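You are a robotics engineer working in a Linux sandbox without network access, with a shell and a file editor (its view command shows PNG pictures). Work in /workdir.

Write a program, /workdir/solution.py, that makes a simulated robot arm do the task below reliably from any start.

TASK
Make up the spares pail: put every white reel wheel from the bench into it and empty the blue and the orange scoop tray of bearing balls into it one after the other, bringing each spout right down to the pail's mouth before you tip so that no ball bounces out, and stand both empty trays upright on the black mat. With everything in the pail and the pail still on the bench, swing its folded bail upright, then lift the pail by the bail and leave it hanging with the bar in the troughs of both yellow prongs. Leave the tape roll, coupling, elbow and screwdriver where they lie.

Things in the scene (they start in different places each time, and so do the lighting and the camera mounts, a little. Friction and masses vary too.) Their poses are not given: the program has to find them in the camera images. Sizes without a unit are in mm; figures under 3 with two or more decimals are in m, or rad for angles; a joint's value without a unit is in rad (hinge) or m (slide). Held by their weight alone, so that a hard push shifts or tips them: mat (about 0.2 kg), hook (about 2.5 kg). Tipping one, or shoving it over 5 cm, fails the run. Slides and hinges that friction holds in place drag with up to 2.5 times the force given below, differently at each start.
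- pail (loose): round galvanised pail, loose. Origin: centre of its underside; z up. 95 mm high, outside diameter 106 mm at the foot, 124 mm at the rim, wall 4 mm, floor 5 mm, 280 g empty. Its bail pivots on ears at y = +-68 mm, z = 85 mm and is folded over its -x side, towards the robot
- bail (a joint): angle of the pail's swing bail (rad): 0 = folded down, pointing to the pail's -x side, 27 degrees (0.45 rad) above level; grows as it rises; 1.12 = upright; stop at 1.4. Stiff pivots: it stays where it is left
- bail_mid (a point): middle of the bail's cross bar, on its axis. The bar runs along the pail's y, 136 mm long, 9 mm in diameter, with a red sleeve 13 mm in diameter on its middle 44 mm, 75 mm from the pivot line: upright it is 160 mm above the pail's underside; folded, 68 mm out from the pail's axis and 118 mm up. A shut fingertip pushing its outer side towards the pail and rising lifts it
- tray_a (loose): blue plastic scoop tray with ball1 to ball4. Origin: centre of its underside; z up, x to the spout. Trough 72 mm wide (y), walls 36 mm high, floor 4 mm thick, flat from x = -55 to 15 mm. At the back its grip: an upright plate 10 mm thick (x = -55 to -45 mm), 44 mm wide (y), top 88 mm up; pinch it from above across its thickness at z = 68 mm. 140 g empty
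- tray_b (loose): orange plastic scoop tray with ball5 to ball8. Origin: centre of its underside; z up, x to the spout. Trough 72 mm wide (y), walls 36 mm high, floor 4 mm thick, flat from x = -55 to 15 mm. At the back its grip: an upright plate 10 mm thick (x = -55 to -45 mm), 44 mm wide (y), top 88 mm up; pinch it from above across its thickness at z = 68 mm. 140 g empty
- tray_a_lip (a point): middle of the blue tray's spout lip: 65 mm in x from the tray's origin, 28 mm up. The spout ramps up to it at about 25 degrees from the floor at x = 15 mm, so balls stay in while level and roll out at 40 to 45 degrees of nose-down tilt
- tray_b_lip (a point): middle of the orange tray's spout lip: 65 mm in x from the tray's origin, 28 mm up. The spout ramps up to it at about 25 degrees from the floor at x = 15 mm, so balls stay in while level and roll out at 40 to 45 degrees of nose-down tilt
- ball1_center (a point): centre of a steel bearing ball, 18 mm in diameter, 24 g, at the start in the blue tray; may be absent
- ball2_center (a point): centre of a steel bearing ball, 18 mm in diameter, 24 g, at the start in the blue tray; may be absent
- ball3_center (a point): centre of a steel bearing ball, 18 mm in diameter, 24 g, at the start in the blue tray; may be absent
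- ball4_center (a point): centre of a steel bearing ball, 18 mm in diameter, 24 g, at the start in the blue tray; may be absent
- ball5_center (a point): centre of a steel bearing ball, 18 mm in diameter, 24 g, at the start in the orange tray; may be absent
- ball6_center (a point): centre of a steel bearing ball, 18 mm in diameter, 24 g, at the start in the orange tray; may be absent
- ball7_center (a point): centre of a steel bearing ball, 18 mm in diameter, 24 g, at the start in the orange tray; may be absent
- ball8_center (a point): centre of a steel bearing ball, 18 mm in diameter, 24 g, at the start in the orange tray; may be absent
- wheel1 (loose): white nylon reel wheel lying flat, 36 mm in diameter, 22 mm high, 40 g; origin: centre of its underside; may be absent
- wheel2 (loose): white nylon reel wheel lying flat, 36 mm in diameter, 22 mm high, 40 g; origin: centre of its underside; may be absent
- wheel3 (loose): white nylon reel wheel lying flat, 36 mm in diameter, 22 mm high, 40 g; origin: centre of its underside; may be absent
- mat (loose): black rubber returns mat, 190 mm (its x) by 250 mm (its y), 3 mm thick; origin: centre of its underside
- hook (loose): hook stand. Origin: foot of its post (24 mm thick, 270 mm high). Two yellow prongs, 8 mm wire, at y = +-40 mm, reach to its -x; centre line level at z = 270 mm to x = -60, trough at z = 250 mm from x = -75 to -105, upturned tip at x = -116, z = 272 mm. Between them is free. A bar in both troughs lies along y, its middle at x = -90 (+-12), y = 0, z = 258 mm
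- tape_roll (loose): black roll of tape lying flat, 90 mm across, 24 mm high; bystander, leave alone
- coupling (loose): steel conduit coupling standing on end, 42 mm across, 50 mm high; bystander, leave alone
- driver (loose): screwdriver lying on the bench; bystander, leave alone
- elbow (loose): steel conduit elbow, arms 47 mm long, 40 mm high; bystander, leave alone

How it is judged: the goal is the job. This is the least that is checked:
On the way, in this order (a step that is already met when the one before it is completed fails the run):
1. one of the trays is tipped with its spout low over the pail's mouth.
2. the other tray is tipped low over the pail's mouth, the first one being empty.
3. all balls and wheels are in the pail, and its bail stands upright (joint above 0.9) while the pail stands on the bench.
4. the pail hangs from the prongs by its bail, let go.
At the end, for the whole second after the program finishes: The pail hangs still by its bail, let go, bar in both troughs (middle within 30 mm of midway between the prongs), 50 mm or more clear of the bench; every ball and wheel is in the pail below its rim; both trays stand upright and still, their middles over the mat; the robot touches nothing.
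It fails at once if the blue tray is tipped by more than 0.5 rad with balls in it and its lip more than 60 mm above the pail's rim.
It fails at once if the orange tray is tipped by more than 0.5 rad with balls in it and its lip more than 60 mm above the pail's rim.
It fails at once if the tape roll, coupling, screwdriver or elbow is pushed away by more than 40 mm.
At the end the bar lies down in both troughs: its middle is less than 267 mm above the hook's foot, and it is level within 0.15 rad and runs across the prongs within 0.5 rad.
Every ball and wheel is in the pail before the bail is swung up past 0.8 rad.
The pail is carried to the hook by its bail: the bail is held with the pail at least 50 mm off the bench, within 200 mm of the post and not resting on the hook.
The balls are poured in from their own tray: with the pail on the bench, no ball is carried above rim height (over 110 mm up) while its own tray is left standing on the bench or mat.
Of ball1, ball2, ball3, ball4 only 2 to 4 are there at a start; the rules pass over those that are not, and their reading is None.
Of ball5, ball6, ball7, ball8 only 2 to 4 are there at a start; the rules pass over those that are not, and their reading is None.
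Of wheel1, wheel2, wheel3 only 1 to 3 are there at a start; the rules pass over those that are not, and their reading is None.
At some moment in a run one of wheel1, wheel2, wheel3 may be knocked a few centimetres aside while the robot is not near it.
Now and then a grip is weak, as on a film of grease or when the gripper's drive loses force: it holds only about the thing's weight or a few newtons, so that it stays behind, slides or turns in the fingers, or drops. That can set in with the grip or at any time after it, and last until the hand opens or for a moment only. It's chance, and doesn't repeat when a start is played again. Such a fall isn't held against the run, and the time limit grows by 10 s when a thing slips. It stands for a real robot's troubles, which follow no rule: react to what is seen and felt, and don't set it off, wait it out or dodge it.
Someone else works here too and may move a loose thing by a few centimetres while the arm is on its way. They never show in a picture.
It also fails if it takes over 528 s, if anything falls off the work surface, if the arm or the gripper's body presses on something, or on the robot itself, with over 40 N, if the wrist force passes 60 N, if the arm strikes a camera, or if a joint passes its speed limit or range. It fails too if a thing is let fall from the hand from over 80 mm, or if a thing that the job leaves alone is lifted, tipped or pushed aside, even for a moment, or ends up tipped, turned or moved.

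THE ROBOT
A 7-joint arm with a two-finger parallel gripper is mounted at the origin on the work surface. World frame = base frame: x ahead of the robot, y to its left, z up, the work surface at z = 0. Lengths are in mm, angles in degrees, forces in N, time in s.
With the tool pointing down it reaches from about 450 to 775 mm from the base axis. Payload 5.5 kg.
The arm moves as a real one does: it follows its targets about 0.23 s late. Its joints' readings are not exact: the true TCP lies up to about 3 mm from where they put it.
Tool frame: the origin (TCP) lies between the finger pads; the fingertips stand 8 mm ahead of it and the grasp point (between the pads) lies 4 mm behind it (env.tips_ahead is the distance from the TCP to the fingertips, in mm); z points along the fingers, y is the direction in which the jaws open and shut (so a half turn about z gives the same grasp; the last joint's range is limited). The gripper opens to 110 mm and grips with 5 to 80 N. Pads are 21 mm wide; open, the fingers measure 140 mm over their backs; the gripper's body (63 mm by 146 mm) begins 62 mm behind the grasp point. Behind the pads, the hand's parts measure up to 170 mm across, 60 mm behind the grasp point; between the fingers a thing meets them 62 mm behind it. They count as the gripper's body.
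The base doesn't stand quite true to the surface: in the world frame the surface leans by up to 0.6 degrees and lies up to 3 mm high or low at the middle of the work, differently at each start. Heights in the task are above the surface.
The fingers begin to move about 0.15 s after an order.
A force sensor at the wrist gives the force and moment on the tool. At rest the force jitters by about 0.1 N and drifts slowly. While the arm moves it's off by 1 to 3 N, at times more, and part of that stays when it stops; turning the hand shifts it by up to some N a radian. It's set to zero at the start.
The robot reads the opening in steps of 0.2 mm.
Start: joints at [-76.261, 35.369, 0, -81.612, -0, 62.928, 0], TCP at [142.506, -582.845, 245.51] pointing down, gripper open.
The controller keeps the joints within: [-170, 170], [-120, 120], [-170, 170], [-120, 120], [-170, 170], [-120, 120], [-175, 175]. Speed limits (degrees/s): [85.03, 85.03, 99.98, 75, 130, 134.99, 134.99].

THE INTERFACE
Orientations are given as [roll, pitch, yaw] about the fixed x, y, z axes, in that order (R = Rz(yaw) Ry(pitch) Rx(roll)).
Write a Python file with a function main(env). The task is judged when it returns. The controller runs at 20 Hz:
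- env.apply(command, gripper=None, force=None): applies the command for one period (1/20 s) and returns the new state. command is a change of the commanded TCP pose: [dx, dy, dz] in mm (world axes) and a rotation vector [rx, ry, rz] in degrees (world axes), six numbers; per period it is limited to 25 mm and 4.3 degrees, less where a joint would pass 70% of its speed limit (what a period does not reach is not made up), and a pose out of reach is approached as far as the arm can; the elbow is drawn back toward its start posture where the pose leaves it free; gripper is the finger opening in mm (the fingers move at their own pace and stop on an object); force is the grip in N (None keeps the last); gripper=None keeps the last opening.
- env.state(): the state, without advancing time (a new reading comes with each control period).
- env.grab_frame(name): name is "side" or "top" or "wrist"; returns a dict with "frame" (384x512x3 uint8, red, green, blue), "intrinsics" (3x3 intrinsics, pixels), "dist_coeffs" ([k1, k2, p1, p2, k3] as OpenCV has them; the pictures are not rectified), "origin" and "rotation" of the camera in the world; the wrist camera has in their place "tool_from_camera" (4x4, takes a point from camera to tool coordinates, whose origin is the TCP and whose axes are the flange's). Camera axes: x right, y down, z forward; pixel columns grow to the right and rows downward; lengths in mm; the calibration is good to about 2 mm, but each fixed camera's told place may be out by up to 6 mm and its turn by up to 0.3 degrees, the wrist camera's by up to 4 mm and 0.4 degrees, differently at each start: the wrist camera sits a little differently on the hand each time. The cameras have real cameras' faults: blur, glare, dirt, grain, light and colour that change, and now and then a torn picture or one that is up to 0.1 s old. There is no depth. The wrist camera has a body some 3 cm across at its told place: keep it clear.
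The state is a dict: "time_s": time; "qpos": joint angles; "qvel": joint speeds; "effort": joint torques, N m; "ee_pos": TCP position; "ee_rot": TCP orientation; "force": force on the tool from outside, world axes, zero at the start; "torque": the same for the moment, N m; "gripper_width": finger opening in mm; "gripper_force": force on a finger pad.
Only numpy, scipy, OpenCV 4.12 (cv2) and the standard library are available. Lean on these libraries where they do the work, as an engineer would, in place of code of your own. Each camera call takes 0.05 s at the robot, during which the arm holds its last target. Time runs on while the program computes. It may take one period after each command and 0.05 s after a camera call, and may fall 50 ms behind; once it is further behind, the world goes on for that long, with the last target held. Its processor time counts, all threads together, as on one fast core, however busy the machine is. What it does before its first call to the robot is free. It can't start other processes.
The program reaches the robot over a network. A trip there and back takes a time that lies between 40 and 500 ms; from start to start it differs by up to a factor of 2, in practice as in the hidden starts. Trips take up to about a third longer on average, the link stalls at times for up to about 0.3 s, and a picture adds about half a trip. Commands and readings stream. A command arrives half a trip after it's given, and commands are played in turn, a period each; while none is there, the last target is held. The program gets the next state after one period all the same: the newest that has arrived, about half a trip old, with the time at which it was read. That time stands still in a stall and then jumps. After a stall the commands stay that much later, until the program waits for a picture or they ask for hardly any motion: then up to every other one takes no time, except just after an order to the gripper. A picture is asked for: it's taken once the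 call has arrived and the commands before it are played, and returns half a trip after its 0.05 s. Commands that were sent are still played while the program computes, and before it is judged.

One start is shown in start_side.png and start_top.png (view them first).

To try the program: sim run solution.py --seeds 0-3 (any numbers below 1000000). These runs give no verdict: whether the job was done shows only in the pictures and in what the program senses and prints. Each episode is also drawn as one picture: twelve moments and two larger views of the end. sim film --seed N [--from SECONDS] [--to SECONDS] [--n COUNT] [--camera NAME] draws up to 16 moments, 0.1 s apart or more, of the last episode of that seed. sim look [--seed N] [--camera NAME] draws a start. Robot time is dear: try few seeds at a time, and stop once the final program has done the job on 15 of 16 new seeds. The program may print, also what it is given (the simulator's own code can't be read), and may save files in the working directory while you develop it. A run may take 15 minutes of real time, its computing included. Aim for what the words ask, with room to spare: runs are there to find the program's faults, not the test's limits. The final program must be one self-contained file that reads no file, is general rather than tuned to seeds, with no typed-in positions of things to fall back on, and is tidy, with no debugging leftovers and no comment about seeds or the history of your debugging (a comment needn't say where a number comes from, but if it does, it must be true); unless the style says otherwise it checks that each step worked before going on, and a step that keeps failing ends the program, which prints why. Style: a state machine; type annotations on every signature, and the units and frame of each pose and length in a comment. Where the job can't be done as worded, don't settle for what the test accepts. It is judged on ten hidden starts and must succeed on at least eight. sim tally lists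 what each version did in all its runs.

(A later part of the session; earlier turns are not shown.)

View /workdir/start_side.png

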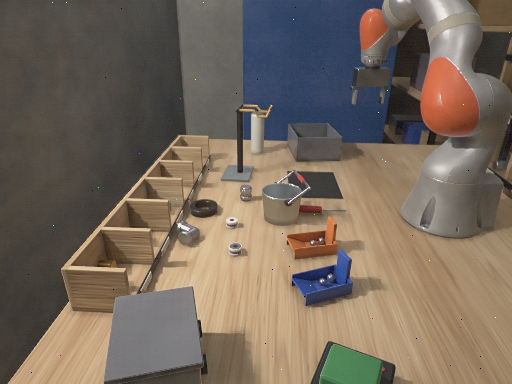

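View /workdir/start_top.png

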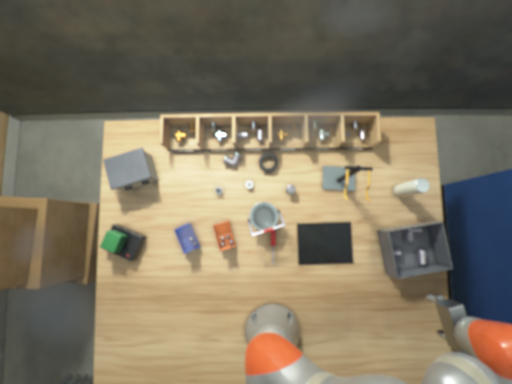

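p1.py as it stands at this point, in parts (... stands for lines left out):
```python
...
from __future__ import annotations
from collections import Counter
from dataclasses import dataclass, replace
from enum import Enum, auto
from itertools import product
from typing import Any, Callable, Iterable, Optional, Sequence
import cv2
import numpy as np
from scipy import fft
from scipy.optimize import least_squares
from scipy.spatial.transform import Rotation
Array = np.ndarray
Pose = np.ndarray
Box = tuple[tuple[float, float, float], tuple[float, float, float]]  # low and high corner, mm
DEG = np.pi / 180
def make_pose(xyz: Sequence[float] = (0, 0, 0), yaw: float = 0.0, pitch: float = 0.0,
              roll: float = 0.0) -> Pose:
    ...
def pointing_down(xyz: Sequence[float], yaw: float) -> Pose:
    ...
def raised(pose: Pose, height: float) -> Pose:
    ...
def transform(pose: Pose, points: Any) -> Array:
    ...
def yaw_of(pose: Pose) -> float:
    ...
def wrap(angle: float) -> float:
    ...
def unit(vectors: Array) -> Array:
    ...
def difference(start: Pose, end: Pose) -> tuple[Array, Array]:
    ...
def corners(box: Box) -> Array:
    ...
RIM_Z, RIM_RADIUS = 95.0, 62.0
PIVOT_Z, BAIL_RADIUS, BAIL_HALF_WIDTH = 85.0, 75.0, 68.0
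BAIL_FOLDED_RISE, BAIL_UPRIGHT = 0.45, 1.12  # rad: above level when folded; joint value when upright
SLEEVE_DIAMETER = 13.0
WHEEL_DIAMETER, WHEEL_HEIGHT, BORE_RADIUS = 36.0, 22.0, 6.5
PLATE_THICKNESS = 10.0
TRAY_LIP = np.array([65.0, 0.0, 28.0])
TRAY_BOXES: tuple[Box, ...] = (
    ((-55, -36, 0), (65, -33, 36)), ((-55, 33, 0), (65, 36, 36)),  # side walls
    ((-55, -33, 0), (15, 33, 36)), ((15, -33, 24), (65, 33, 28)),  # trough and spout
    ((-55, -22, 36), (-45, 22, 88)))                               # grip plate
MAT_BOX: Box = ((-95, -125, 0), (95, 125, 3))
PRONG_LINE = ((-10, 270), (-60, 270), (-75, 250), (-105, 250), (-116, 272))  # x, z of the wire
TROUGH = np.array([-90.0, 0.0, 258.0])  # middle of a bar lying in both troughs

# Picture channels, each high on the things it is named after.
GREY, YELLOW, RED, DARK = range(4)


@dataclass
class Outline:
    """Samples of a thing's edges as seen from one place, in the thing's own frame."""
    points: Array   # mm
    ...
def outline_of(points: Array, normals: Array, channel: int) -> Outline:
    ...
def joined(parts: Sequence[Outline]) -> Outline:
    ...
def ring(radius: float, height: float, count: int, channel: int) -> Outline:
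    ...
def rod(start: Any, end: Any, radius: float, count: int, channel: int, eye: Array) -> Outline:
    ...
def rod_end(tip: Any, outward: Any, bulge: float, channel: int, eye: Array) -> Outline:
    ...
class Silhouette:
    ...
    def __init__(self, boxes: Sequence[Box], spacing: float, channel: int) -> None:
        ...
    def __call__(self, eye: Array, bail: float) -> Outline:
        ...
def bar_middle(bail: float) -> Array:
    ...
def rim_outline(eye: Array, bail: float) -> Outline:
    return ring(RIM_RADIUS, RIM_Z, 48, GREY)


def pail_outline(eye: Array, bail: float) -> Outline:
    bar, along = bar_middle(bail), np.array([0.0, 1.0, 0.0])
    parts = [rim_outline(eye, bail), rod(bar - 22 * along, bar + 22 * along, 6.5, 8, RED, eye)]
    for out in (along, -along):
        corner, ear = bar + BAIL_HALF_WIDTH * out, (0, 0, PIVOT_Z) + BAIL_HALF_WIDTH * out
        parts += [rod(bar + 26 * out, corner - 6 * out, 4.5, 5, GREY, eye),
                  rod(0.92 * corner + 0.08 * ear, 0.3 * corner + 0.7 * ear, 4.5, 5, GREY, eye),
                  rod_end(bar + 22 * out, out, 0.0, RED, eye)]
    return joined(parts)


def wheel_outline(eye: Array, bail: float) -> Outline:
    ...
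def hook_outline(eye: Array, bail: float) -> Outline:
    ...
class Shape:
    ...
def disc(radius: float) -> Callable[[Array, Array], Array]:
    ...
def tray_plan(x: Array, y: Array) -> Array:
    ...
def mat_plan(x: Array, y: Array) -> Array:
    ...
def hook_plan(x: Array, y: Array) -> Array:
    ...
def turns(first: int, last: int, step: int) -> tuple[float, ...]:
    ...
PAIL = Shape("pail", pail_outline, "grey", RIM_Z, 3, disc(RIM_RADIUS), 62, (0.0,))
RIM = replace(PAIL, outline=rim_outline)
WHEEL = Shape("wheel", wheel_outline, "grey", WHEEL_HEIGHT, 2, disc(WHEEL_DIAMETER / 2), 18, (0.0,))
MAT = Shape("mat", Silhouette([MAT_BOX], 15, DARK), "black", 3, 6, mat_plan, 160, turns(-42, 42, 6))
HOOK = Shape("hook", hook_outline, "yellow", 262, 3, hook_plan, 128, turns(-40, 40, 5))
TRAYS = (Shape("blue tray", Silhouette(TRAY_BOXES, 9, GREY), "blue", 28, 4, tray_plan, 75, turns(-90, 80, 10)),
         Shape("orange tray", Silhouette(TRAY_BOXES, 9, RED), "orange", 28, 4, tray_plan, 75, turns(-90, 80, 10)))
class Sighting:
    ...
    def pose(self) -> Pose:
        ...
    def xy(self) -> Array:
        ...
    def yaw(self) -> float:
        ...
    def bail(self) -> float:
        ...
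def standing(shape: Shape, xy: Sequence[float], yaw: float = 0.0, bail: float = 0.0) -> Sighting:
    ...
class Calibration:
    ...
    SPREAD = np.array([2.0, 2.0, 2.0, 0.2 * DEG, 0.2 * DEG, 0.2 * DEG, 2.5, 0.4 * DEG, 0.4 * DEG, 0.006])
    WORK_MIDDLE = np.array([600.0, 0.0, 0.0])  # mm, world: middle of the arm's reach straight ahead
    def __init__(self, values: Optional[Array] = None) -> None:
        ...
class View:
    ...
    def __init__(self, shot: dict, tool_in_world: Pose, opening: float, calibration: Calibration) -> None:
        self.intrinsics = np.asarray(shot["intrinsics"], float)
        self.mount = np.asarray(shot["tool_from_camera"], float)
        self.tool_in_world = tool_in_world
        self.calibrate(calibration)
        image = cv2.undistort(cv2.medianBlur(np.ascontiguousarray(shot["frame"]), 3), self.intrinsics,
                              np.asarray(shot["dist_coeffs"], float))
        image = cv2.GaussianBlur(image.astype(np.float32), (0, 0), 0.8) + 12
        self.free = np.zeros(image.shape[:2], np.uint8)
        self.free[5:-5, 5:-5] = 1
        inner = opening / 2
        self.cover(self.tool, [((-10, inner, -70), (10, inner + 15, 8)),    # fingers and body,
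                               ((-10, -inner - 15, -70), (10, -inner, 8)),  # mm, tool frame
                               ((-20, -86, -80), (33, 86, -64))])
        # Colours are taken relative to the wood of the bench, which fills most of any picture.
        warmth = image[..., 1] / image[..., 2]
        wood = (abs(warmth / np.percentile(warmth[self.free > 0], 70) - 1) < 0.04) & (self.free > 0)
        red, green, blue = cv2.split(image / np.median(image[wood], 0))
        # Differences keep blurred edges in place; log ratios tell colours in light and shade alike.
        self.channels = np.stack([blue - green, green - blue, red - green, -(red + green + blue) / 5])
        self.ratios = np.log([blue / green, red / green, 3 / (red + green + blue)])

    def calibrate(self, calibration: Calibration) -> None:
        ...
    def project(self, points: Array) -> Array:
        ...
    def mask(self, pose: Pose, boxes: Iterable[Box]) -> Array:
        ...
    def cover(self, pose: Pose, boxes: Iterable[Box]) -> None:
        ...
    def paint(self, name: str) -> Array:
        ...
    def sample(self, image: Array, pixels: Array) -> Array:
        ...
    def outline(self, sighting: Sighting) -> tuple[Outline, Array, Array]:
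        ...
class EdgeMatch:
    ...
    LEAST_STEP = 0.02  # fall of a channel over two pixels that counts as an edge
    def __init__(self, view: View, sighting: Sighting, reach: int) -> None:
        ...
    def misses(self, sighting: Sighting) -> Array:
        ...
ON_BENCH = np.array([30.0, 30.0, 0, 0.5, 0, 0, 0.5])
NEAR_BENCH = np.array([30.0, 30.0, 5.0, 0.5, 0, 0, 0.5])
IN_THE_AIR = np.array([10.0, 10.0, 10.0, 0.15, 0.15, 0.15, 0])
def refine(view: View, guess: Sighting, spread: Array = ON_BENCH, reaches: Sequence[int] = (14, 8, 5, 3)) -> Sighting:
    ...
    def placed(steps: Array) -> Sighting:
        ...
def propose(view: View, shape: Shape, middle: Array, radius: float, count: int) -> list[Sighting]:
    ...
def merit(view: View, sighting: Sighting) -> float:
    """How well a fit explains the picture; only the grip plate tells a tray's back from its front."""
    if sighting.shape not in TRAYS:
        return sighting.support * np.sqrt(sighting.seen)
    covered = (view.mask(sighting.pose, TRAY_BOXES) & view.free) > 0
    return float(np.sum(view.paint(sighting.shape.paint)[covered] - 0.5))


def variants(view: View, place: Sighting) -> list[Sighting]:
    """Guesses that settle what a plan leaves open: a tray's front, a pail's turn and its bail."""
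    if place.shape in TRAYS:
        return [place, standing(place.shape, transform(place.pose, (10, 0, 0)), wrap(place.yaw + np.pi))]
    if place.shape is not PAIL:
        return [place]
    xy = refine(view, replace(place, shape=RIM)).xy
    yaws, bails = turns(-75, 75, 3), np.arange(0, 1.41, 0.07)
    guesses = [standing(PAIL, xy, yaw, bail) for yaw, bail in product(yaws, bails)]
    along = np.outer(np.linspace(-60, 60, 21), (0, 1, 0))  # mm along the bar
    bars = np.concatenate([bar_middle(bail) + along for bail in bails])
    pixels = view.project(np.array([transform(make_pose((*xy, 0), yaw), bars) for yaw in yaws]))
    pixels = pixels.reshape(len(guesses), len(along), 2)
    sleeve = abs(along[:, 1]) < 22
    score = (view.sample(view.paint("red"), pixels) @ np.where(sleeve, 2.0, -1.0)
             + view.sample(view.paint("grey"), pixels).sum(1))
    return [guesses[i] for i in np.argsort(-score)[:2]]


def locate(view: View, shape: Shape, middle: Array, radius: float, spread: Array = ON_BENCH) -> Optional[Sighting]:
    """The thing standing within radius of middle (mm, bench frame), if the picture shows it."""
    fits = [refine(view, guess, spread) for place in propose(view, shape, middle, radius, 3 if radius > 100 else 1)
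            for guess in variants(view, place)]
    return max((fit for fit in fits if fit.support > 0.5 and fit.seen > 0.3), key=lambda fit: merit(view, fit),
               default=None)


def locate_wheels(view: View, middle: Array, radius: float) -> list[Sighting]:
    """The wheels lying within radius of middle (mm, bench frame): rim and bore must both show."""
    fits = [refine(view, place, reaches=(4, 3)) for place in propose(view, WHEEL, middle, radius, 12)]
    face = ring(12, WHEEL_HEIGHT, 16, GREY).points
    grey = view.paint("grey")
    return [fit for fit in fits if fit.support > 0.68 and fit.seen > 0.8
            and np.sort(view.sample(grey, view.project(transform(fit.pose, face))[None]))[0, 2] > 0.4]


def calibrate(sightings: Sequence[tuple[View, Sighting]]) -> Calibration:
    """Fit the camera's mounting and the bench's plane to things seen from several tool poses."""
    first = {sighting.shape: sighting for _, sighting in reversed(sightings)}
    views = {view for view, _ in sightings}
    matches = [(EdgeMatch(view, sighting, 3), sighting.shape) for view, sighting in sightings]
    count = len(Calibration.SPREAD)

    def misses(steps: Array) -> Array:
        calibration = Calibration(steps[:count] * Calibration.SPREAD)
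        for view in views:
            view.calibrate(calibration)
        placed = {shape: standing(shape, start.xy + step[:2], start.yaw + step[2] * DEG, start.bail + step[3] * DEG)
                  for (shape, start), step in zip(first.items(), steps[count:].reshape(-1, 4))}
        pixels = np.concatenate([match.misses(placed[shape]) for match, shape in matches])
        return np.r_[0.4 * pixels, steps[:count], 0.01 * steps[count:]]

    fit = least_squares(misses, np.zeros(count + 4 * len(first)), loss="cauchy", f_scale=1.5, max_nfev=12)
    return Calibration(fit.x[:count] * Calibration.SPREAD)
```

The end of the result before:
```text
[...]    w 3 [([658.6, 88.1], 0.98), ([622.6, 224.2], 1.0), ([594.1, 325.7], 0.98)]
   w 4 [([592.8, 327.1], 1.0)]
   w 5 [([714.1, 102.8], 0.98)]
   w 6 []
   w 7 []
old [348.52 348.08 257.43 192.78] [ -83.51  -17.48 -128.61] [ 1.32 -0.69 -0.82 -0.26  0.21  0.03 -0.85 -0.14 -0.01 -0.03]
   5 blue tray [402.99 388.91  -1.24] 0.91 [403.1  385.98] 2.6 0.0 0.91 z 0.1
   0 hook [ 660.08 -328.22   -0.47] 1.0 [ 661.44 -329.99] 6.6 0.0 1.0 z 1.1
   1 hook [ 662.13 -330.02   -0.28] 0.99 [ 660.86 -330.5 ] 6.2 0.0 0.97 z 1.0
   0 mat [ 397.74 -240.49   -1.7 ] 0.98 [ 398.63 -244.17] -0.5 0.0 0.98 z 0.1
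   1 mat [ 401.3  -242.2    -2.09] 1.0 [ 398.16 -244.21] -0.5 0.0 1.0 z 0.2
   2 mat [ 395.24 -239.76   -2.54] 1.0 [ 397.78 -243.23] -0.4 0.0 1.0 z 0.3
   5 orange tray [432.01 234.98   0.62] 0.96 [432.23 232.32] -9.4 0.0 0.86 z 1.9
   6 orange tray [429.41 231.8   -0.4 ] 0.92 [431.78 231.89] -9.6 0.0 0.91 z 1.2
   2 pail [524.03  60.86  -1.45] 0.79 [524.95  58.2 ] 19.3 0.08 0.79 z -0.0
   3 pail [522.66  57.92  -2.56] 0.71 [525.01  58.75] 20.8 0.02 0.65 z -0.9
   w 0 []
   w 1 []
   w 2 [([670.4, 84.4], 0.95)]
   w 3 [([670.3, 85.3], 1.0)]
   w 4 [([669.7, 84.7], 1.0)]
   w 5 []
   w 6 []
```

```bash
cd /workdir; python3 - <<'E'
s=open('p1.py').read()
s=s.replace("GREY, YELLOW, RED, DARK = range(4)","STEEL, PALE, YELLOW, RED, DARK = range(5)")
s=s.replace("RIM_Z, 48, GREY","RIM_Z, 48, STEEL").replace("4.5, 5, GREY","4.5, 5, STEEL").replace("GREY","PALE")
s=s.replace("""        # Differences keep blurred edges in place; log ratios tell colours in light and shade alike.
        self.channels = np.stack([blue - green, green - blue, red - green, -(red + green + blue) / 5])
        self.ratios = np.log([blue / green, red / green, 3 / (red + green + blue)])
""","""        # Log ratios tell colours in shade and on shiny steel; differences keep blurred edges in place.
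        self.ratios = np.log([blue / green, red / green, 3 / (red + green + blue)])
        self.channels = np.stack([self.ratios[0], blue - green, green - blue, red - green,
                                  -(red + green + blue) / 5])
""")
s=s.replace("""                    "black":""","""                    "not wood": lambda: np.maximum(abs(cool) - 0.05, abs(red) - 0.12) / 0.08,
                    "black":""")
s=s.replace("""def locate_wheels(""",'''def relocate(view: View, last: Sighting, spread: Array = ON_BENCH) -> Optional[Sighting]:
    """A thing near where it was last seen, allowing for its having been shifted and turned a little."""
    if last.shape is WHEEL:
        return min(locate_wheels(view, last.xy, 90), key=lambda fit: np.linalg.norm(fit.xy - last.xy), default=None)
    fit = refine(view, last, spread, (8, 5, 3))
    if fit.support > 0.75 and fit.seen > 0.3 and np.linalg.norm(fit.xy - last.xy) < 6:
        return fit
    shape = last.shape if last.shape is PAIL else replace(last.shape, yaws=tuple(last.yaw + np.array(turns(-36, 36, 6))))
    places = [replace(place, shape=last.shape) for place in propose(view, shape, last.xy, 80, 2)]
    guesses = [guess for place in places for guess in variants(view, place)
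               if last.shape is PAIL or abs(wrap(guess.yaw - last.yaw)) < np.pi / 2]
    return best_fit(view, [fit] + [refine(view, guess, spread) for guess in guesses])


def locate_wheels(''')
s=s.replace("""propose(view, shape, middle, radius, 3 if radius > 100 else 1)""","propose(view, shape, middle, radius, 3)")
a=s.index("    return max((fit for fit in fits if fit.support > 0.5"); b=s.index("def relocate")
s=s[:a]+"    return best_fit(view, fits)\n\n\n"+s[b:]
s=s.replace("def variants(",'''def best_fit(view: View, fits: Iterable[Sighting]) -> Optional[Sighting]:
    good = [fit for fit in fits if fit.support > 0.55 and fit.seen > 0.3]
    return max(good, key=lambda fit: merit(view, fit), default=None)


def variants(''')
s=s.replace("propose(view, WHEEL, middle, radius, 12)","propose(view, WHEEL, middle, radius, 30)")
s=s.replace("""    fits = [refine(view, place, reaches=(4, 3)) for place in propose(view, WHEEL, middle, radius, 30)]
""","""    places = [place for place in propose(view, WHEEL, middle, radius, 40) if EdgeMatch(view, place, 6).found.mean() > 0.6]
    fits = [refine(view, place, reaches=(6, 3)) for place in places]
""")
s=s.replace("def calibrate(sightings",'''def holds_balls(view: View, tray: Sighting) -> bool:
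    """Whether a patch of another colour, as large as part of a ball, shows inside the tray."""
    inside = view.mask(tray.pose, [((-45, -33, 4), (30, 33, 22))]) & view.free
    inside &= cv2.erode(view.mask(tray.pose, TRAY_BOXES), np.ones((9, 9), np.uint8))
    other = (inside & (view.paint(tray.shape.paint) < 0.4)).astype(np.uint8)
    return bool(cv2.erode(other, cv2.getStructuringElement(cv2.MORPH_ELLIPSE, (9, 9))).any())


def calibrate(sightings''')
open('p1.py','w').write(s)
E
cat > p2.py <<'E'


# --------------------------------------------------------------------------------------- arm

class StepFailed(Exception):
    """A step did not work; the message says why."""


class Slipped(StepFailed):
    """The thing in the hand is gone, or no longer sits as it was gripped."""


PERIOD = 0.05                                  # s
SHOULDER = np.array([0.0, 0.0, 360.0])         # mm, world
WRIST_BEHIND_TCP, WRIST_NEAREST = 275.5, 414.0  # mm; the elbow's range keeps the wrist off the shoulder


def within_reach(pose: Pose) -> Pose:
    """The tool pose, leant outward about the TCP if the elbow could not fold enough for it."""
    wrist = transform(pose, (0, 0, -WRIST_BEHIND_TCP)) - SHOULDER
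    lack = WRIST_NEAREST - np.linalg.norm(wrist)
    if lack <= 0:
        return pose
    leant = pose.copy()
    axis = unit(np.cross((0, 0, 1), wrist))
    leant[:3, :3] = Rotation.from_rotvec(axis * lack / WRIST_BEHIND_TCP).as_matrix() @ pose[:3, :3]
    return leant


def facing(xy: Sequence[float]) -> float:
    """Tool yaw at xy (mm) with the last joint centred, which puts the camera on the far side."""
    return float(np.arctan2(xy[1], xy[0]) + np.pi)


class Arm:
    """Moves, grips and pictures. Tool poses going in and out are in the bench frame."""
    BUMP_FORCE = 15.0  # N; a change this large during a move means that the hand has met something

    def __init__(self, env: Any) -> None:
        self.env, self.state = env, env.state()
        self.calibration = Calibration()
        self.target = self.measured()              # commanded tool pose, world frame
        self.held_width: Optional[float] = None    # mm; the opening while something is gripped

    def measured(self) -> Pose:
        """Tool pose in the world frame."""
        return make_pose(self.state["ee_pos"], *np.asarray(self.state["ee_rot"])[::-1] * DEG)

    @property
    def pose(self) -> Pose:
        return self.calibration.bench_from_world @ self.target

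    @property
    def force(self) -> Array:
        return np.asarray(self.state["force"], float)

    @property
    def opening(self) -> float:
        return float(self.state["gripper_width"])

    def tick(self, target: Optional[Pose] = None, **gripper: float) -> None:
        """Play one period toward target (world frame), watching the grip."""
        target = self.target if target is None else target
        shift, turn = difference(self.target, target)
        self.state, self.target = self.env.apply(np.r_[shift, turn / DEG], **gripper), target
        if self.held_width is not None and self.opening < self.held_width - 4:
            self.held_width = None
            raise Slipped("the fingers closed on nothing")

    def wait(self, seconds: float) -> None:
        for _ in range(round(seconds / PERIOD)):
            self.tick()

    def settle(self, calm: Optional[Array] = None) -> bool:
        """Wait for the arm to arrive. If it stops short, take that place as the target and say so."""
        for _ in range(round(2.5 / PERIOD)):
            self.tick()
            self.check_bump(calm)
            shift, turn = difference(self.measured(), self.target)
            if np.linalg.norm(shift) < 0.4 and np.linalg.norm(turn) < 0.1 * DEG:
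                return True
        self.target = self.measured()
        return bool(np.linalg.norm(shift) < 2 and np.linalg.norm(turn) < DEG)

    def check_bump(self, calm: Optional[Array]) -> None:
        """Back off at once if the force (N) has strayed far from its calm value."""
        if calm is not None and np.linalg.norm(self.force - calm) > self.BUMP_FORCE:
            self.glide([self.calibration.bench_from_world @ self.measured()], 150, 30, ramp=PERIOD)
            raise StepFailed("the hand bumped into something")

    def glide(self, path: Sequence[Pose], speed: float, spin: float, ramp: float = 0.4,
              calm: Optional[Array] = None) -> None:
        """Stream a path at up to speed (mm/s) and spin (degrees/s), easing in and out over ramp (s)."""
        poses = [self.target] + [within_reach(self.calibration.world_from_bench @ pose) for pose in path]
        legs = [difference(a, b) for a, b in zip(poses, poses[1:])]
        times = np.cumsum([0] + [max(np.linalg.norm(shift) / speed, np.linalg.norm(turn) / (spin * DEG), 1e-6)
                                 for shift, turn in legs])
        pace = np.convolve(np.ones(int(times[-1] / PERIOD) + 1), np.ones(round(ramp / PERIOD)))
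        for place in np.interp(np.cumsum(pace) / pace.sum() * times[-1], times, np.arange(len(poses))):
            leg = min(int(place), len(legs) - 1)
            pose, (shift, turn) = poses[leg].copy(), legs[leg]
            pose[:3, 3] += (place - leg) * shift
            pose[:3, :3] = Rotation.from_rotvec((place - leg) * turn).as_matrix() @ pose[:3, :3]
            self.tick(pose)
            self.check_bump(calm)

    def move(self, *path: Pose, speed: float = 170.0, spin: float = 45.0) -> None:
        """Follow a path of tool poses and come to rest at its end (mm/s, degrees/s)."""
        calm = self.force
        self.glide(path, speed, spin, calm=calm)
        for _ in range(2):
            if self.settle(calm):
                return
            self.glide(path[-1:], min(speed, 60), min(spin, 20), calm=calm)
        raise StepFailed(f"the arm cannot reach {np.round(path[-1][:3, 3])}")

    def travel(self, goal: Pose, clear_z: float, speed: float = 190.0) -> None:
        """Go to a downward tool pose on an arc about the base, crossing at TCP height clear_z (mm) or more."""
        start = self.pose
        ends = np.array([(np.hypot(*pose[:2, 3]), np.arctan2(pose[1, 3], pose[0, 3]), max(pose[2, 3], clear_z),
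                          wrap(yaw_of(pose) - facing(pose[:2, 3]))) for pose in (start, goal)])
        if np.linalg.norm(goal[:2, 3] - start[:2, 3]) < 8 and abs(ends[1, 3] - ends[0, 3]) < 10 * DEG:
            return self.move(goal, speed=speed)
        arc = [pointing_down((r * np.cos(azimuth), r * np.sin(azimuth), z), azimuth + np.pi + twist)
               for r, azimuth, z, twist in np.linspace(*ends, 12)]
        if start[2, 3] < clear_z - 2:
            self.glide(arc[:1], speed, 45, calm=self.force)
        if goal[2, 3] < clear_z - 2:
            self.glide(arc[1:], speed, 55, calm=self.force)
            arc = [goal, goal]
        self.move(*arc[1:], speed=speed, spin=55)

    def open(self, width: float) -> None:
        """Set the fingers to width (mm), letting go of anything held."""
        self.held_width = None
        self.tick(gripper=width)
        for _ in range(round(4 / PERIOD)):
            if abs(self.opening - width) < 1.5:
                return
            self.tick()
        raise StepFailed("the fingers are blocked")

    def grip(self, width: float, force: float) -> None:
        """Close with force (N) on something that should be width (mm) thick."""
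        before, openings = self.opening, []
        self.tick(gripper=0.0, force=force)
        for _ in range(round(4 / PERIOD)):
            self.tick()
            openings.append((self.state["time_s"], self.opening))
            recent = [opening for time, opening in openings if time > openings[-1][0] - 0.35]
            if len(set(openings[-5:])) > 3 and self.opening < before - 2 and np.ptp(recent) < 0.5:
                break
        if abs(self.opening - width) > 3:
            raise StepFailed(f"the fingers stopped at {self.opening:.1f} mm, not at {width:.0f} mm")
        self.held_width = self.opening

    def look(self) -> View:
        """A wrist picture, taken at rest."""
        self.wait(0.15)
        shot = self.env.grab_frame("wrist")
        self.tick()
        return View(shot, self.measured(), self.opening, self.calibration)


# --------------------------------------------------------------------------------------- job

class Step(Enum):
    SURVEY = auto()
    FIND_WHEELS = auto()
    PICK_WHEEL = auto()
    DROP_WHEEL = auto()
    PICK_TRAY = auto()
    POUR = auto()
    STAND_TRAY = auto()
    CHECK_TRAY = auto()
    RAISE_BAIL = auto()
    LIFT_PAIL = auto()
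    HANG_PAIL = auto()
    CHECK_HUNG = auto()
    DONE = auto()


MOST_FAILURES = 4      # per step and thing
CLEAR_Z = 170.0        # mm; TCP height at which the fingers and a held wheel pass over the pail and its bail
TRAY_CLEAR_Z = 220.0   # mm; the same with a tray in the hand
# Tool poses (mm, bench frame) whose pictures together cover the bench within the arm's reach.
OVERVIEWS = tuple(pointing_down((600, y, 400), np.pi) for y in (-250, 0, 270))
# Tool poses in the frames of the things (mm). The jaws close along the thing's x axis.
TRAY_GRASP = pointing_down((-50, 0, 64), -np.pi / 2)
BAR_GRASP = pointing_down((0, 0, -7), -np.pi / 2)  # from the middle of the bar
WHEEL_GRASP_Z = 13.0
# Pouring: nose-down tilt (degrees) and lip height (mm); the side walls' lower corners just clear the rim.
POUR_TILTS, POUR_HEIGHTS = (0, 15, 26, 42, 58), (178, 150, 128, 118, 114)
LIP_SHORT_OF_AXIS = 14.0  # mm
# Places of the bar's middle in the hook's frame (mm): in front of the prongs and above the troughs.
BEFORE_PRONGS, OVER_TROUGHS = np.array([-175.0, 0.0, 296.0]), np.array([-90.0, 0.0, 296.0])


def camera_over(xy: Sequence[float], z: float, yaw: float) -> Pose:
    """Tool pose at TCP height z (mm) from which xy (mm) is seen clear of the fingers."""
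    return pointing_down((*xy, z), yaw) @ make_pose((50, 15, 0))


class Job:
    """The state machine: each step checks its own result and returns the step that follows."""

    def __init__(self, env: Any) -> None:
        self.arm = Arm(env)
        self.known: dict[Shape, Sighting] = {}  # latest sighting of each thing but the wheels
        self.wheels: list[Sighting] = []        # wheels still on the bench
        self.wheels_loaded = 0
        self.trays: list[Shape] = []            # trays still to be dealt with, the current one first
        self.poured: set[Shape] = set()
        self.grasp = np.eye(4)                  # tool pose in the frame of the thing held

    def run(self) -> None:
        # Each step, with the step from which to start again if it fails.
        steps: dict[Step, tuple[Callable[[], Step], Step]] = {
            Step.SURVEY: (self.survey, Step.SURVEY),
            Step.FIND_WHEELS: (self.find_wheels, Step.FIND_WHEELS),
            Step.PICK_WHEEL: (self.pick_wheel, Step.FIND_WHEELS),
            Step.DROP_WHEEL: (self.drop_wheel, Step.FIND_WHEELS),
            Step.PICK_TRAY: (self.pick_tray, Step.PICK_TRAY),
            Step.POUR: (self.pour, Step.PICK_TRAY),
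            Step.STAND_TRAY: (self.stand_tray, Step.PICK_TRAY),
            Step.CHECK_TRAY: (self.check_tray, Step.PICK_TRAY),
            Step.RAISE_BAIL: (self.raise_bail, Step.RAISE_BAIL),
            Step.LIFT_PAIL: (self.lift_pail, Step.RAISE_BAIL),
            Step.HANG_PAIL: (self.hang_pail, Step.RAISE_BAIL),
            Step.CHECK_HUNG: (self.check_hung, Step.CHECK_HUNG)}
        failures: Counter = Counter()
        step = Step.SURVEY
        while step is not Step.DONE:
            action, restart = steps[step]
            print(f"{self.arm.state['time_s']:6.1f} s  {step.name}")
            try:
                step = action()
            except StepFailed as failure:
                attempt = (step, self.wheels_loaded, len(self.trays))
                failures[attempt] += 1
                print(f"{self.arm.state['time_s']:6.1f} s  {step.name} failed: {failure}")
                try:
                    self.recover(step)
                except StepFailed as trouble:
                    print(f"          while recovering: {trouble}")
                if failures[attempt] >= MOST_FAILURES:
                    print(f"Giving up: {step.name} failed {MOST_FAILURES} times, last because {failure}.")
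                    return
                step = restart
        print(f"{self.arm.state['time_s']:6.1f} s  The pail is made up and hangs on the hook.")

    def recover(self, step: Step) -> None:
        """After a failure, set down whatever is still held where it came from, and lift the empty hand."""
        arm = self.arm
        arm.settle()
        if arm.held_width is not None:
            if step in (Step.PICK_WHEEL, Step.DROP_WHEEL):
                home, clear_z = self.wheels[0].pose, CLEAR_Z
            elif step in (Step.PICK_TRAY, Step.POUR, Step.STAND_TRAY):
                home, clear_z = self.known[self.trays[0]].pose, TRAY_CLEAR_Z
            else:
                home, clear_z = self.known[PAIL].pose, arm.pose[2, 3]
            arm.travel(raised(home @ self.grasp, 20), clear_z, speed=120)
            self.set_down(home @ self.grasp)
        arm.open(max(arm.opening + 8, 40) if arm.opening < 100 else 110)
        x, y, z = arm.pose[:3, 3]
        arm.move(pointing_down((x, y, max(z + 30, TRAY_CLEAR_Z)), yaw_of(arm.pose)), speed=100)

    # Looking ------------------------------------------------------------------------------

    def observe(self, last: Sighting, held: Sequence[Box] = (), spread: Array = ON_BENCH) -> Sighting:
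        """See a thing anew from where the arm is; held are boxes of what is in the hand, in its frame."""
        for _ in range(3):
            view = self.arm.look()
            view.cover(view.tool @ np.linalg.inv(self.grasp), held)
            sighting = relocate(view, last, spread)
            if sighting is not None:
                if last.shape is not WHEEL:
                    self.known[last.shape] = sighting
                return sighting
        raise StepFailed(f"the {last.shape.name} is not where it was")

    def line_up(self, last: Sighting, stance: Callable[[Sighting], Pose], clear_z: float,
                held: Sequence[Box] = ()) -> Sighting:
        """Take up a stance relative to a thing and look, until the thing is seen to have stayed put."""
        for _ in range(4):
            self.arm.travel(stance(last), clear_z)
            before, last = last, self.observe(last, held)
            if np.linalg.norm(stance(last)[:3, 3] - stance(before)[:3, 3]) < 6:
                return last
        raise StepFailed(f"the {last.shape.name} keeps moving")

    def search(self, shape: Shape) -> None:
        """Look for a lost thing over the whole bench."""
        self.arm.open(110)
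        for overview in sorted(OVERVIEWS, key=lambda pose: abs(pose[1, 3] - self.arm.pose[1, 3])):
            self.arm.travel(overview, overview[2, 3])
            view = self.arm.look()
            sighting = locate(view, shape, view.camera[:2, 3], 420)
            if sighting is not None and sighting.seen > 0.75 and sighting.support > 0.7:
                self.known[shape] = sighting
                return
        raise StepFailed(f"the {shape.name} is nowhere to be seen standing upright")

    def approach(self, shape: Shape, stance: Callable[[Sighting], Pose], clear_z: float) -> Sighting:
        """Line up on a thing with an empty hand, searching the bench if it is not where it was."""
        try:
            return self.line_up(self.known[shape], stance, clear_z)
        except StepFailed:
            self.search(shape)
            return self.line_up(self.known[shape], stance, clear_z)

    def in_hand(self, shape: Shape, bail: float = 0.0) -> tuple[View, Sighting]:
        """See how the thing held sits in the fingers, and make sure that it has not slid or turned."""
        for _ in range(3):
            view = self.arm.look()
            expected = view.tool @ np.linalg.inv(self.grasp)
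            angles = Rotation.from_matrix(expected[:3, :3]).as_euler("xyz")[::-1]
            fit = refine(view, Sighting(shape, np.r_[expected[:3, 3], angles, bail]), IN_THE_AIR)
            shift, turn = difference(fit.pose @ self.grasp, view.tool)
            dbg("in hand", shape.name, shift, turn / DEG, fit.support, fit.seen)
            if fit.support > 0.55 and np.linalg.norm(shift) < 9 and np.linalg.norm(turn) < 9 * DEG:
                return view, fit
        if fit.support > 0.55:
            self.grasp = np.linalg.inv(fit.pose) @ view.tool
        raise Slipped(f"the {shape.name} has shifted in the fingers")

    def set_down(self, pose: Pose, margin: float = 5.0, load: float = 2.5) -> bool:
        """Lower to a tool pose, by steps within margin (mm) of it, until load (N) is taken off the hand."""
        arm = self.arm
        arm.move(raised(pose, margin + 2), speed=60)
        arm.wait(0.3)
        carried = arm.force[2]
        for height in np.arange(margin, -margin - 0.1, -1.25):
            arm.glide([raised(pose, height)], 20, 10, ramp=PERIOD)
            arm.settle()
            arm.wait(0.15)
            dbg("down", height, arm.force[2] - carried)
            if arm.force[2] - carried > load:
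                return True
        return False

    # Survey -------------------------------------------------------------------------------

    def survey(self) -> Step:
        """Find the things, then calibrate on pictures taken with the hand turned different ways."""
        arm = self.arm
        arm.calibration, self.known = Calibration(), {}
        views = []
        for overview in OVERVIEWS:
            arm.travel(overview, 330)
            views.append(arm.look())
        for shape in (PAIL, MAT, HOOK, *TRAYS):
            found = [locate(view, shape, view.camera[:2, 3], 380, NEAR_BENCH) for view in views]
            if not any(found):
                raise StepFailed(f"the {shape.name} is not in sight")
            self.known[shape] = max(filter(None, found), key=lambda fit: fit.seen * fit.support)
        pail = self.known[PAIL].xy
        between_trays = np.mean([self.known[tray].xy for tray in TRAYS], 0)
        for xy, z, twist in ((between_trays, 300, 60), (pail, 230, 90), (pail, 230, -90)):
            arm.travel(camera_over(xy, z, facing(xy) + twist * DEG), 230)
            views.append(arm.look())
        sightings = []
        for last in self.known.values():
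            fits = [(view, refine(view, last, NEAR_BENCH)) for view in views if EdgeMatch(view, last, 3).seen > 0.6]
            sightings += [(view, fit) for view, fit in fits if fit.support > 0.72 and fit.seen > 0.6
                          and np.linalg.norm(fit.values[:3] - last.values[:3]) < 18]
        arm.calibration = calibrate(sightings)
        dbg("cal", arm.calibration.values / [1, 1, 1, DEG, DEG, DEG, 1, DEG, DEG, .01], len(sightings))
        for view in views:
            view.calibrate(arm.calibration)
        for view, fit in sorted(sightings, key=lambda pair: pair[1].seen * pair[1].support):
            self.known[fit.shape] = refine(view, standing(fit.shape, fit.xy, fit.yaw, fit.bail))
        self.known = {shape: standing(shape, fit.xy, fit.yaw, fit.bail) for shape, fit in self.known.items()}
        dbg([(s.name, k.values) for s, k in self.known.items()])
        self.trays = sorted(TRAYS, key=lambda tray: np.linalg.norm(self.known[tray].xy - pail))
        self.note_wheels(views)
        return Step.PICK_WHEEL if self.wheels else Step.FIND_WHEELS

    # Wheels -------------------------------------------------------------------------------

    def note_wheels(self, views: Sequence[View]) -> None:
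        """List the wheels on the bench, the latest sighting of each, farthest from the pail first."""
        pail, self.wheels = self.known[PAIL].xy, []
        for view in reversed(views):
            for wheel in locate_wheels(view, view.camera[:2, 3], 400):
                if (np.linalg.norm(wheel.xy - pail) > 68 and np.linalg.norm(wheel.xy) < 800
                        and all(np.linalg.norm(wheel.xy - other.xy) > 30 for other in self.wheels)):
                    self.wheels.append(wheel)
        self.wheels.sort(key=lambda wheel: -np.linalg.norm(wheel.xy - pail))
        dbg("wheels", [w.xy for w in self.wheels])

    def find_wheels(self) -> Step:
        """Look over the bench for wheels that are left."""
        self.arm.open(110)
        views = []
        for overview in OVERVIEWS[1:]:
            self.arm.travel(raised(overview, -60), 300)
            views.append(self.arm.look())
        self.note_wheels(views)
        if not self.wheels and not self.wheels_loaded:
            raise StepFailed("no wheel is in sight")
        return Step.PICK_WHEEL if self.wheels else Step.PICK_TRAY

    def wheel_yaw(self, view: View, wheel: Sighting) -> float:
        """The tool yaw that keeps the fingers over bare wood and the hand's body off tall things."""
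        pail = self.known[PAIL]
        tall = [transform(pail.pose, ring(RIM_RADIUS + 6, 0, 36, STEEL).points),
                transform(pail.pose, bar_middle(pail.bail) + np.outer(np.linspace(-72, 72, 9), (0, 1, 0)))]
        tall += [transform(self.known[tray].pose, corners(TRAY_BOXES[-1])) for tray in TRAYS]
        fingers = np.array(list(product((-14, 0, 14), (-50, -42, -34, 34, 42, 50), (20,))))  # mm from the wheel
        clutter = view.paint("not wood") * view.free

        def cost(twist: float) -> float:
            frame = make_pose((*wheel.xy, 0), facing(wheel.xy) + twist)
            x, y, _ = transform(np.linalg.inv(frame), np.concatenate(tall)).T
            body = np.maximum(abs(x) - 32, abs(y) - 85).min()
            in_the_way = view.sample(clutter, view.project(transform(frame, fingers))[None]).mean()
            return 100 * in_the_way - min(body, 20) + 2 * abs(twist)

        return facing(wheel.xy) + min(turns(-90, 90, 10), key=cost)

    def pick_wheel(self) -> Step:
        arm = self.arm
        arm.open(60)
        wheel = self.line_up(self.wheels[0], lambda seen: camera_over(seen.xy, CLEAR_Z, facing(seen.xy)), CLEAR_Z)
        yaw = self.wheel_yaw(arm.look(), wheel)
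        self.grasp = pointing_down((0, 0, WHEEL_GRASP_Z), yaw)
        arm.travel(pointing_down((*wheel.xy, CLEAR_Z - 30), yaw), CLEAR_Z - 30)
        arm.move(pointing_down((*wheel.xy, 75), yaw))
        close = self.observe(wheel)
        if np.linalg.norm(close.xy - wheel.xy) > 10:
            self.wheels[0] = close
            arm.move(raised(arm.pose, 90))
            return Step.PICK_WHEEL
        self.wheels[0] = wheel = standing(WHEEL, close.xy)
        arm.move(raised(wheel.pose @ self.grasp, 30), wheel.pose @ self.grasp, speed=50)
        arm.grip(WHEEL_DIAMETER, 30)
        arm.move(pointing_down((*wheel.xy, 140), yaw), speed=120)
        return Step.DROP_WHEEL

    def drop_wheel(self) -> Step:
        """Let the wheel go inside the pail, as low as the hand's body can come above the bail."""
        arm = self.arm
        turn = (0, 60, -60)[self.wheels_loaded % 3] * DEG  # spreads three wheels over the floor
        out = (20, -20, -20)[self.wheels_loaded % 3]       # mm from the pail's axis

        def spot(pail: Sighting, z: float) -> Pose:
            return pail.pose @ make_pose(yaw=turn) @ pointing_down((out, 0, z), np.pi)

        wheel_box: Box = ((-18, -18, 0), (18, 18, WHEEL_HEIGHT))
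        pail = self.line_up(self.known[PAIL], lambda seen: spot(seen, CLEAR_Z) @ make_pose((30, 0, 0)), 140,
                            [wheel_box])
        bail_top = bar_middle(pail.bail)[2] + 7
        arm.move(spot(pail, 140), spot(pail, 120), speed=120)
        arm.move(spot(pail, 60 if turn == 0 else bail_top - 56), speed=70)
        arm.open(43)
        arm.wait(0.3)
        arm.move(spot(pail, CLEAR_Z), speed=130)
        self.wheels_loaded += 1
        del self.wheels[0]
        return Step.PICK_WHEEL if self.wheels else Step.FIND_WHEELS

    # Trays --------------------------------------------------------------------------------

    def pick_tray(self) -> Step:
        arm, shape = self.arm, self.trays[0]
        arm.open(44)
        self.approach(shape, lambda seen: raised(seen.pose @ TRAY_GRASP, 110) @ make_pose((20, 0, 0)), CLEAR_Z)
        tray = self.line_up(self.known[shape], lambda seen: raised(seen.pose @ TRAY_GRASP, 55), 119)
        grasp = tray.pose @ TRAY_GRASP
        arm.move(raised(grasp, 40), grasp, speed=50)
        arm.grip(PLATE_THICKNESS, 60)
        self.grasp = TRAY_GRASP
        arm.move(raised(grasp, 30), speed=60)
        view, tray = self.in_hand(shape)
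        dbg("balls", holds_balls(view, tray))
        return Step.STAND_TRAY if shape in self.poured else Step.POUR

    def pour(self) -> Step:
        """Tip the tray about its lip, across the pail and alongside the folded bail."""
        arm, shape = self.arm, self.trays[0]

        def tipped(pail: Sighting, tilt: float, back: float = LIP_SHORT_OF_AXIS) -> Pose:
            """Tool pose for a tilt (degrees), with the lip back (mm) short of the pail's axis."""
            azimuth = facing(pail.xy) - np.pi
            heading = azimuth + np.clip(wrap(pail.yaw - azimuth) - 105 * DEG, -115 * DEG, -95 * DEG)
            lip = make_pose((-back, 0, np.interp(tilt, POUR_TILTS, POUR_HEIGHTS)), pitch=tilt * DEG)
            return make_pose((*pail.xy, 0), heading) @ lip @ make_pose(-TRAY_LIP) @ self.grasp

        pail = self.line_up(self.known[PAIL], lambda seen: tipped(seen, 0, -20) @ make_pose((35, 0, 0)),
                            TRAY_CLEAR_Z - 8, TRAY_BOXES)
        self.in_hand(shape)
        for steepest in (POUR_TILTS[-1], POUR_TILTS[-1] + 6):
            arm.move(*(tipped(pail, tilt) for tilt in np.linspace(0, 22, 7)), speed=90, spin=20)
            arm.move(*(tipped(pail, tilt) for tilt in np.linspace(24, steepest, 12)), speed=40, spin=9)
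            arm.wait(1.0)
            arm.move(*(tipped(pail, tilt) for tilt in np.linspace(steepest, 0, 16)), speed=110, spin=30)
            if not holds_balls(*self.in_hand(shape)):
                self.poured.add(shape)
                return Step.STAND_TRAY
        raise StepFailed(f"balls stay in the {shape.name}")

    def mat_place(self, mat: Sighting, across: float) -> Pose:
        """Pose of a tray on the mat, across (mm) along the mat's y, its grip plate as far out as the hook allows."""
        tips = transform(np.linalg.inv(mat.pose) @ self.known[HOOK].pose, [(-120, y, 0) for y in (-40, 40)])
        plate = np.clip(tips[:, 0].min() - 105, 0, 35)
        return mat.pose @ make_pose((plate - 50, across, MAT_BOX[1][2]), np.pi)

    def mat_gate(self) -> Pose:
        """Tool pose at the mat's near end, from which the hand passes along the mat clear of the hook."""
        gate = self.mat_place(self.known[MAT], 170) @ TRAY_GRASP
        return raised(gate, TRAY_CLEAR_Z - gate[2, 3])

    def stand_tray(self) -> Step:
        arm, shape = self.arm, self.trays[0]
        across = -55.0 if len(self.trays) == len(TRAYS) else 55.0

        def above(mat: Sighting) -> Pose:
            place = self.mat_place(mat, across) @ self.grasp
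            return raised(place, TRAY_CLEAR_Z - place[2, 3])

        arm.travel(self.mat_gate(), TRAY_CLEAR_Z, speed=150)
        arm.move(above(self.known[MAT]), speed=150)
        place = self.mat_place(self.observe(self.known[MAT], TRAY_BOXES), across)
        arm.move(above(self.known[MAT]), raised(place @ self.grasp, 40), speed=120)
        self.in_hand(shape)
        self.known[shape] = standing(shape, place[:2, 3], yaw_of(place))
        self.set_down(place @ self.grasp, margin=2.5, load=1.0)
        arm.open(36)
        arm.move(above(self.known[MAT]), speed=130)
        return Step.CHECK_TRAY

    def check_tray(self) -> Step:
        shape = self.trays[0]
        tray = self.observe(self.known[shape])
        x, y, _ = transform(np.linalg.inv(self.known[MAT].pose) @ tray.pose, (5, 0, 0))
        self.arm.move(self.mat_gate())
        if mat_plan(x, y) < 25:
            raise StepFailed(f"the {shape.name} does not stand on the mat")
        del self.trays[0]
        return Step.PICK_TRAY if self.trays else Step.RAISE_BAIL

    # Pail ---------------------------------------------------------------------------------

    @staticmethod
    def on_bar(pail: Sighting, bail: float) -> Pose:
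        """Tool pose that holds the sleeve when the bail is at the given angle."""
        return pail.pose @ make_pose(bar_middle(bail)) @ BAR_GRASP

    def raise_bail(self) -> Step:
        """Hold the sleeve lightly, so that it can turn between the pads, and lead it along its arc."""
        arm = self.arm
        arm.open(36)
        pail = self.approach(PAIL, lambda seen: camera_over(seen.xy, 230, seen.yaw - np.pi / 2), 230)
        if abs(pail.bail - BAIL_UPRIGHT) < 0.1:
            return Step.LIFT_PAIL
        pail = self.line_up(pail, lambda seen: raised(self.on_bar(seen, seen.bail), 60), 180)
        dbg("pail", pail.values, pail.support)
        arm.move(raised(self.on_bar(pail, pail.bail), 30), self.on_bar(pail, pail.bail), speed=50)
        arm.grip(SLEEVE_DIAMETER, 5)
        arm.held_width = None
        arm.move(*(self.on_bar(pail, bail) for bail in np.linspace(pail.bail, BAIL_UPRIGHT, 15)), speed=25)
        arm.open(36)
        arm.move(raised(arm.pose, 60))
        pail = self.observe(replace(pail, values=np.r_[pail.values[:6], BAIL_UPRIGHT]))
        dbg("pail", pail.values, pail.support)
        if abs(pail.bail - BAIL_UPRIGHT) > 0.14:
            raise StepFailed(f"the bail stands at {pail.bail:.2f} rad")
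        return Step.LIFT_PAIL

    def lift_pail(self) -> Step:
        arm = self.arm
        pail = self.line_up(self.known[PAIL], lambda seen: raised(self.on_bar(seen, seen.bail), 55), 200)
        grasp = self.on_bar(pail, pail.bail)
        arm.move(raised(grasp, 30), grasp, speed=50)
        arm.grip(SLEEVE_DIAMETER, 70)
        self.grasp = np.linalg.inv(pail.pose) @ grasp
        arm.move(raised(grasp, 15), speed=40)
        self.in_hand(PAIL, pail.bail)
        return Step.HANG_PAIL

    def bar_at(self, place: Array) -> Pose:
        """Tool pose that holds the bar's middle at a place (mm) in the hook's frame."""
        return self.known[HOOK].pose @ make_pose(place) @ BAR_GRASP

    def hang_pail(self) -> Step:
        arm, bail = self.arm, self.known[PAIL].bail
        pail_boxes: list[Box] = [((-8, -72, 85), (8, 72, 167))]
        arm.move(raised(arm.pose, self.bar_at(BEFORE_PRONGS)[2, 3] - arm.pose[2, 3]), speed=110)
        arm.move(self.bar_at(BEFORE_PRONGS + (0, 150, 0)), speed=110, spin=25)
        self.line_up(self.known[HOOK], lambda seen: seen.pose @ make_pose(BEFORE_PRONGS) @ BAR_GRASP, 0, pail_boxes)
        dbg("hook", self.known[HOOK].values, self.known[HOOK].support, self.known[HOOK].seen)
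        self.in_hand(PAIL, bail)
        arm.move(self.bar_at(OVER_TROUGHS), speed=50)
        self.observe(self.known[HOOK], pail_boxes)
        dbg("hook", self.known[HOOK].values, self.known[HOOK].support, self.known[HOOK].seen)
        arm.move(self.bar_at(OVER_TROUGHS), speed=50)
        self.set_down(self.bar_at(TROUGH), margin=6)
        arm.open(36)
        arm.move(self.bar_at(TROUGH + (0, 0, 80)), speed=70)
        return Step.CHECK_HUNG

    def check_hung(self) -> Step:
        """See the bar lying in both troughs."""
        self.arm.wait(2.0)
        hook = self.observe(self.known[HOOK])
        origin = transform(hook.pose, TROUGH - bar_middle(BAIL_UPRIGHT))
        pail = refine(self.arm.look(), Sighting(PAIL, np.r_[origin, hook.yaw, 0, 0, BAIL_UPRIGHT]), IN_THE_AIR)
        off = transform(np.linalg.inv(hook.pose) @ pail.pose, bar_middle(pail.bail)) - TROUGH
        dbg("hung", off, pail.values, pail.support)
        if pail.support < 0.5 or np.any(abs(off) > (16, 25, 9)):
            raise StepFailed("the bar is not seen lying in both troughs")
        return Step.DONE


def main(env: Any) -> None:
    cv2.setNumThreads(1)
    Job(env).run()
E
cat > dev_tail.py <<'E'


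# ---- development recorder
import pickle, traceback
np.set_printoptions(precision=2,suppress=True,linewidth=200)
def dbg(*a): print('        ',*[round(float(x),2) if isinstance(x,(float,np.floating)) else x for x in a])
_main=main
class Rec:
    def __init__(s,env): s.env=env; s.log=[]; s.frames=[]
    def state(s): return s.env.state()
    def apply(s,c,**k):
        r=s.env.apply(c,**k); s.log.append(np.r_[r['time_s'],r['ee_pos'],r['force'],r['gripper_width'],r['gripper_force'],r['qpos'],r['torque']]); return r
    def grab_frame(s,n):
        f=s.env.grab_frame(n); g=dict(f); g['name']=n; g['state']=s.env.state(); g['cal']=JOB[0].arm.calibration.values; s.frames.append(g); return f
JOB=[]
def main(env):
    cv2.setNumThreads(1)
    r=Rec(env); j=Job(r); JOB.append(j)
    try: j.run()
    except Exception as e: print(traceback.format_exc()[-900:])
    finally:
        tag=int(r.frames[0]['frame'].astype(int).sum()%100000); print('tag',tag,'qmax',np.abs(np.array(r.log)[:,9:16]).max(0).round())
        pickle.dump(r.frames,open(f'/workdir/data/r{tag}.pkl','wb')); np.save(f'/workdir/data/r{tag}.npy',np.array(r.log))
E
cat p1.py p2.py dev_tail.py > dev.py; time sim run dev.py --seeds 0
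```

```text
seed 0: stopped at 153.17 s: the force at the wrist passed 60 N (153.17 s, 7.78 s of it while the program computed)
  peaks (forces smoothed over 0.04 s; joint_speed as a share of its limit): {'wrist_N': 60.25, 'joint_speed': 0.42}; upsets: ['wheel1 knocked at 62.7 s']
  printed:
       0.0 s  SURVEY
             cal [-4.8  -0.57  0.59 -0.34  0.69  0.11  1.24  0.02  0.51 -0.32] 13
             [('pail', array([533.48,  17.79,   0.  ,  -0.39,   0.  ,   0.  ,   0.17])), ('mat', array([ 380.56, -273.94,    0.  ,   -0.09,    0.  ,    0.  ,    0.  ])), ('hook', array([ 650.36, -282.54,    0.  ,    0.09,    0.  ,    0.  ,    0.  ])), ('blue tray', array([466.98, 225.64,   0.  ,   0.05,   0.  ,   0.  ,   0.  ])), ('orange tray', array([467.39, 386.9 ,   0.  ,   0.36,   0.  ,   0.  ,   0.  ]))]
             wheels [array([592.  , 341.65]), array([633.88, 208.95]), array([680.57,  99.66])]
      30.6 s  PICK_WHEEL
      49.5 s  DROP_WHEEL
      60.5 s  PICK_WHEEL
      75.4 s  DROP_WHEEL
      85.7 s  PICK_WHEEL
     100.2 s  DROP_WHEEL
     110.5 s  FIND_WHEELS
             wheels []
     119.9 s  PICK_TRAY
             in hand blue tray [-0.27 -2.48 -1.96] [ 2.1  -1.11  0.56] 0.94 0.75
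             balls True
     133.0 s  POUR
     140.5 s  POUR failed: the pail is not where it was
             down 5.0 -0.03
             down 3.75 -0.16
             down 2.5 -0.26
             down 1.25 -0.31
             down 0.0 0.38
    tag 3377 qmax [ 76.  64.  22. 110.  13.  88.  95.]
seed 0 drawn, picture: /workdir/pics/film_9_0.png
1 run

real	3m34.745s
user	0m0.049s
sys	0m0.019s
```

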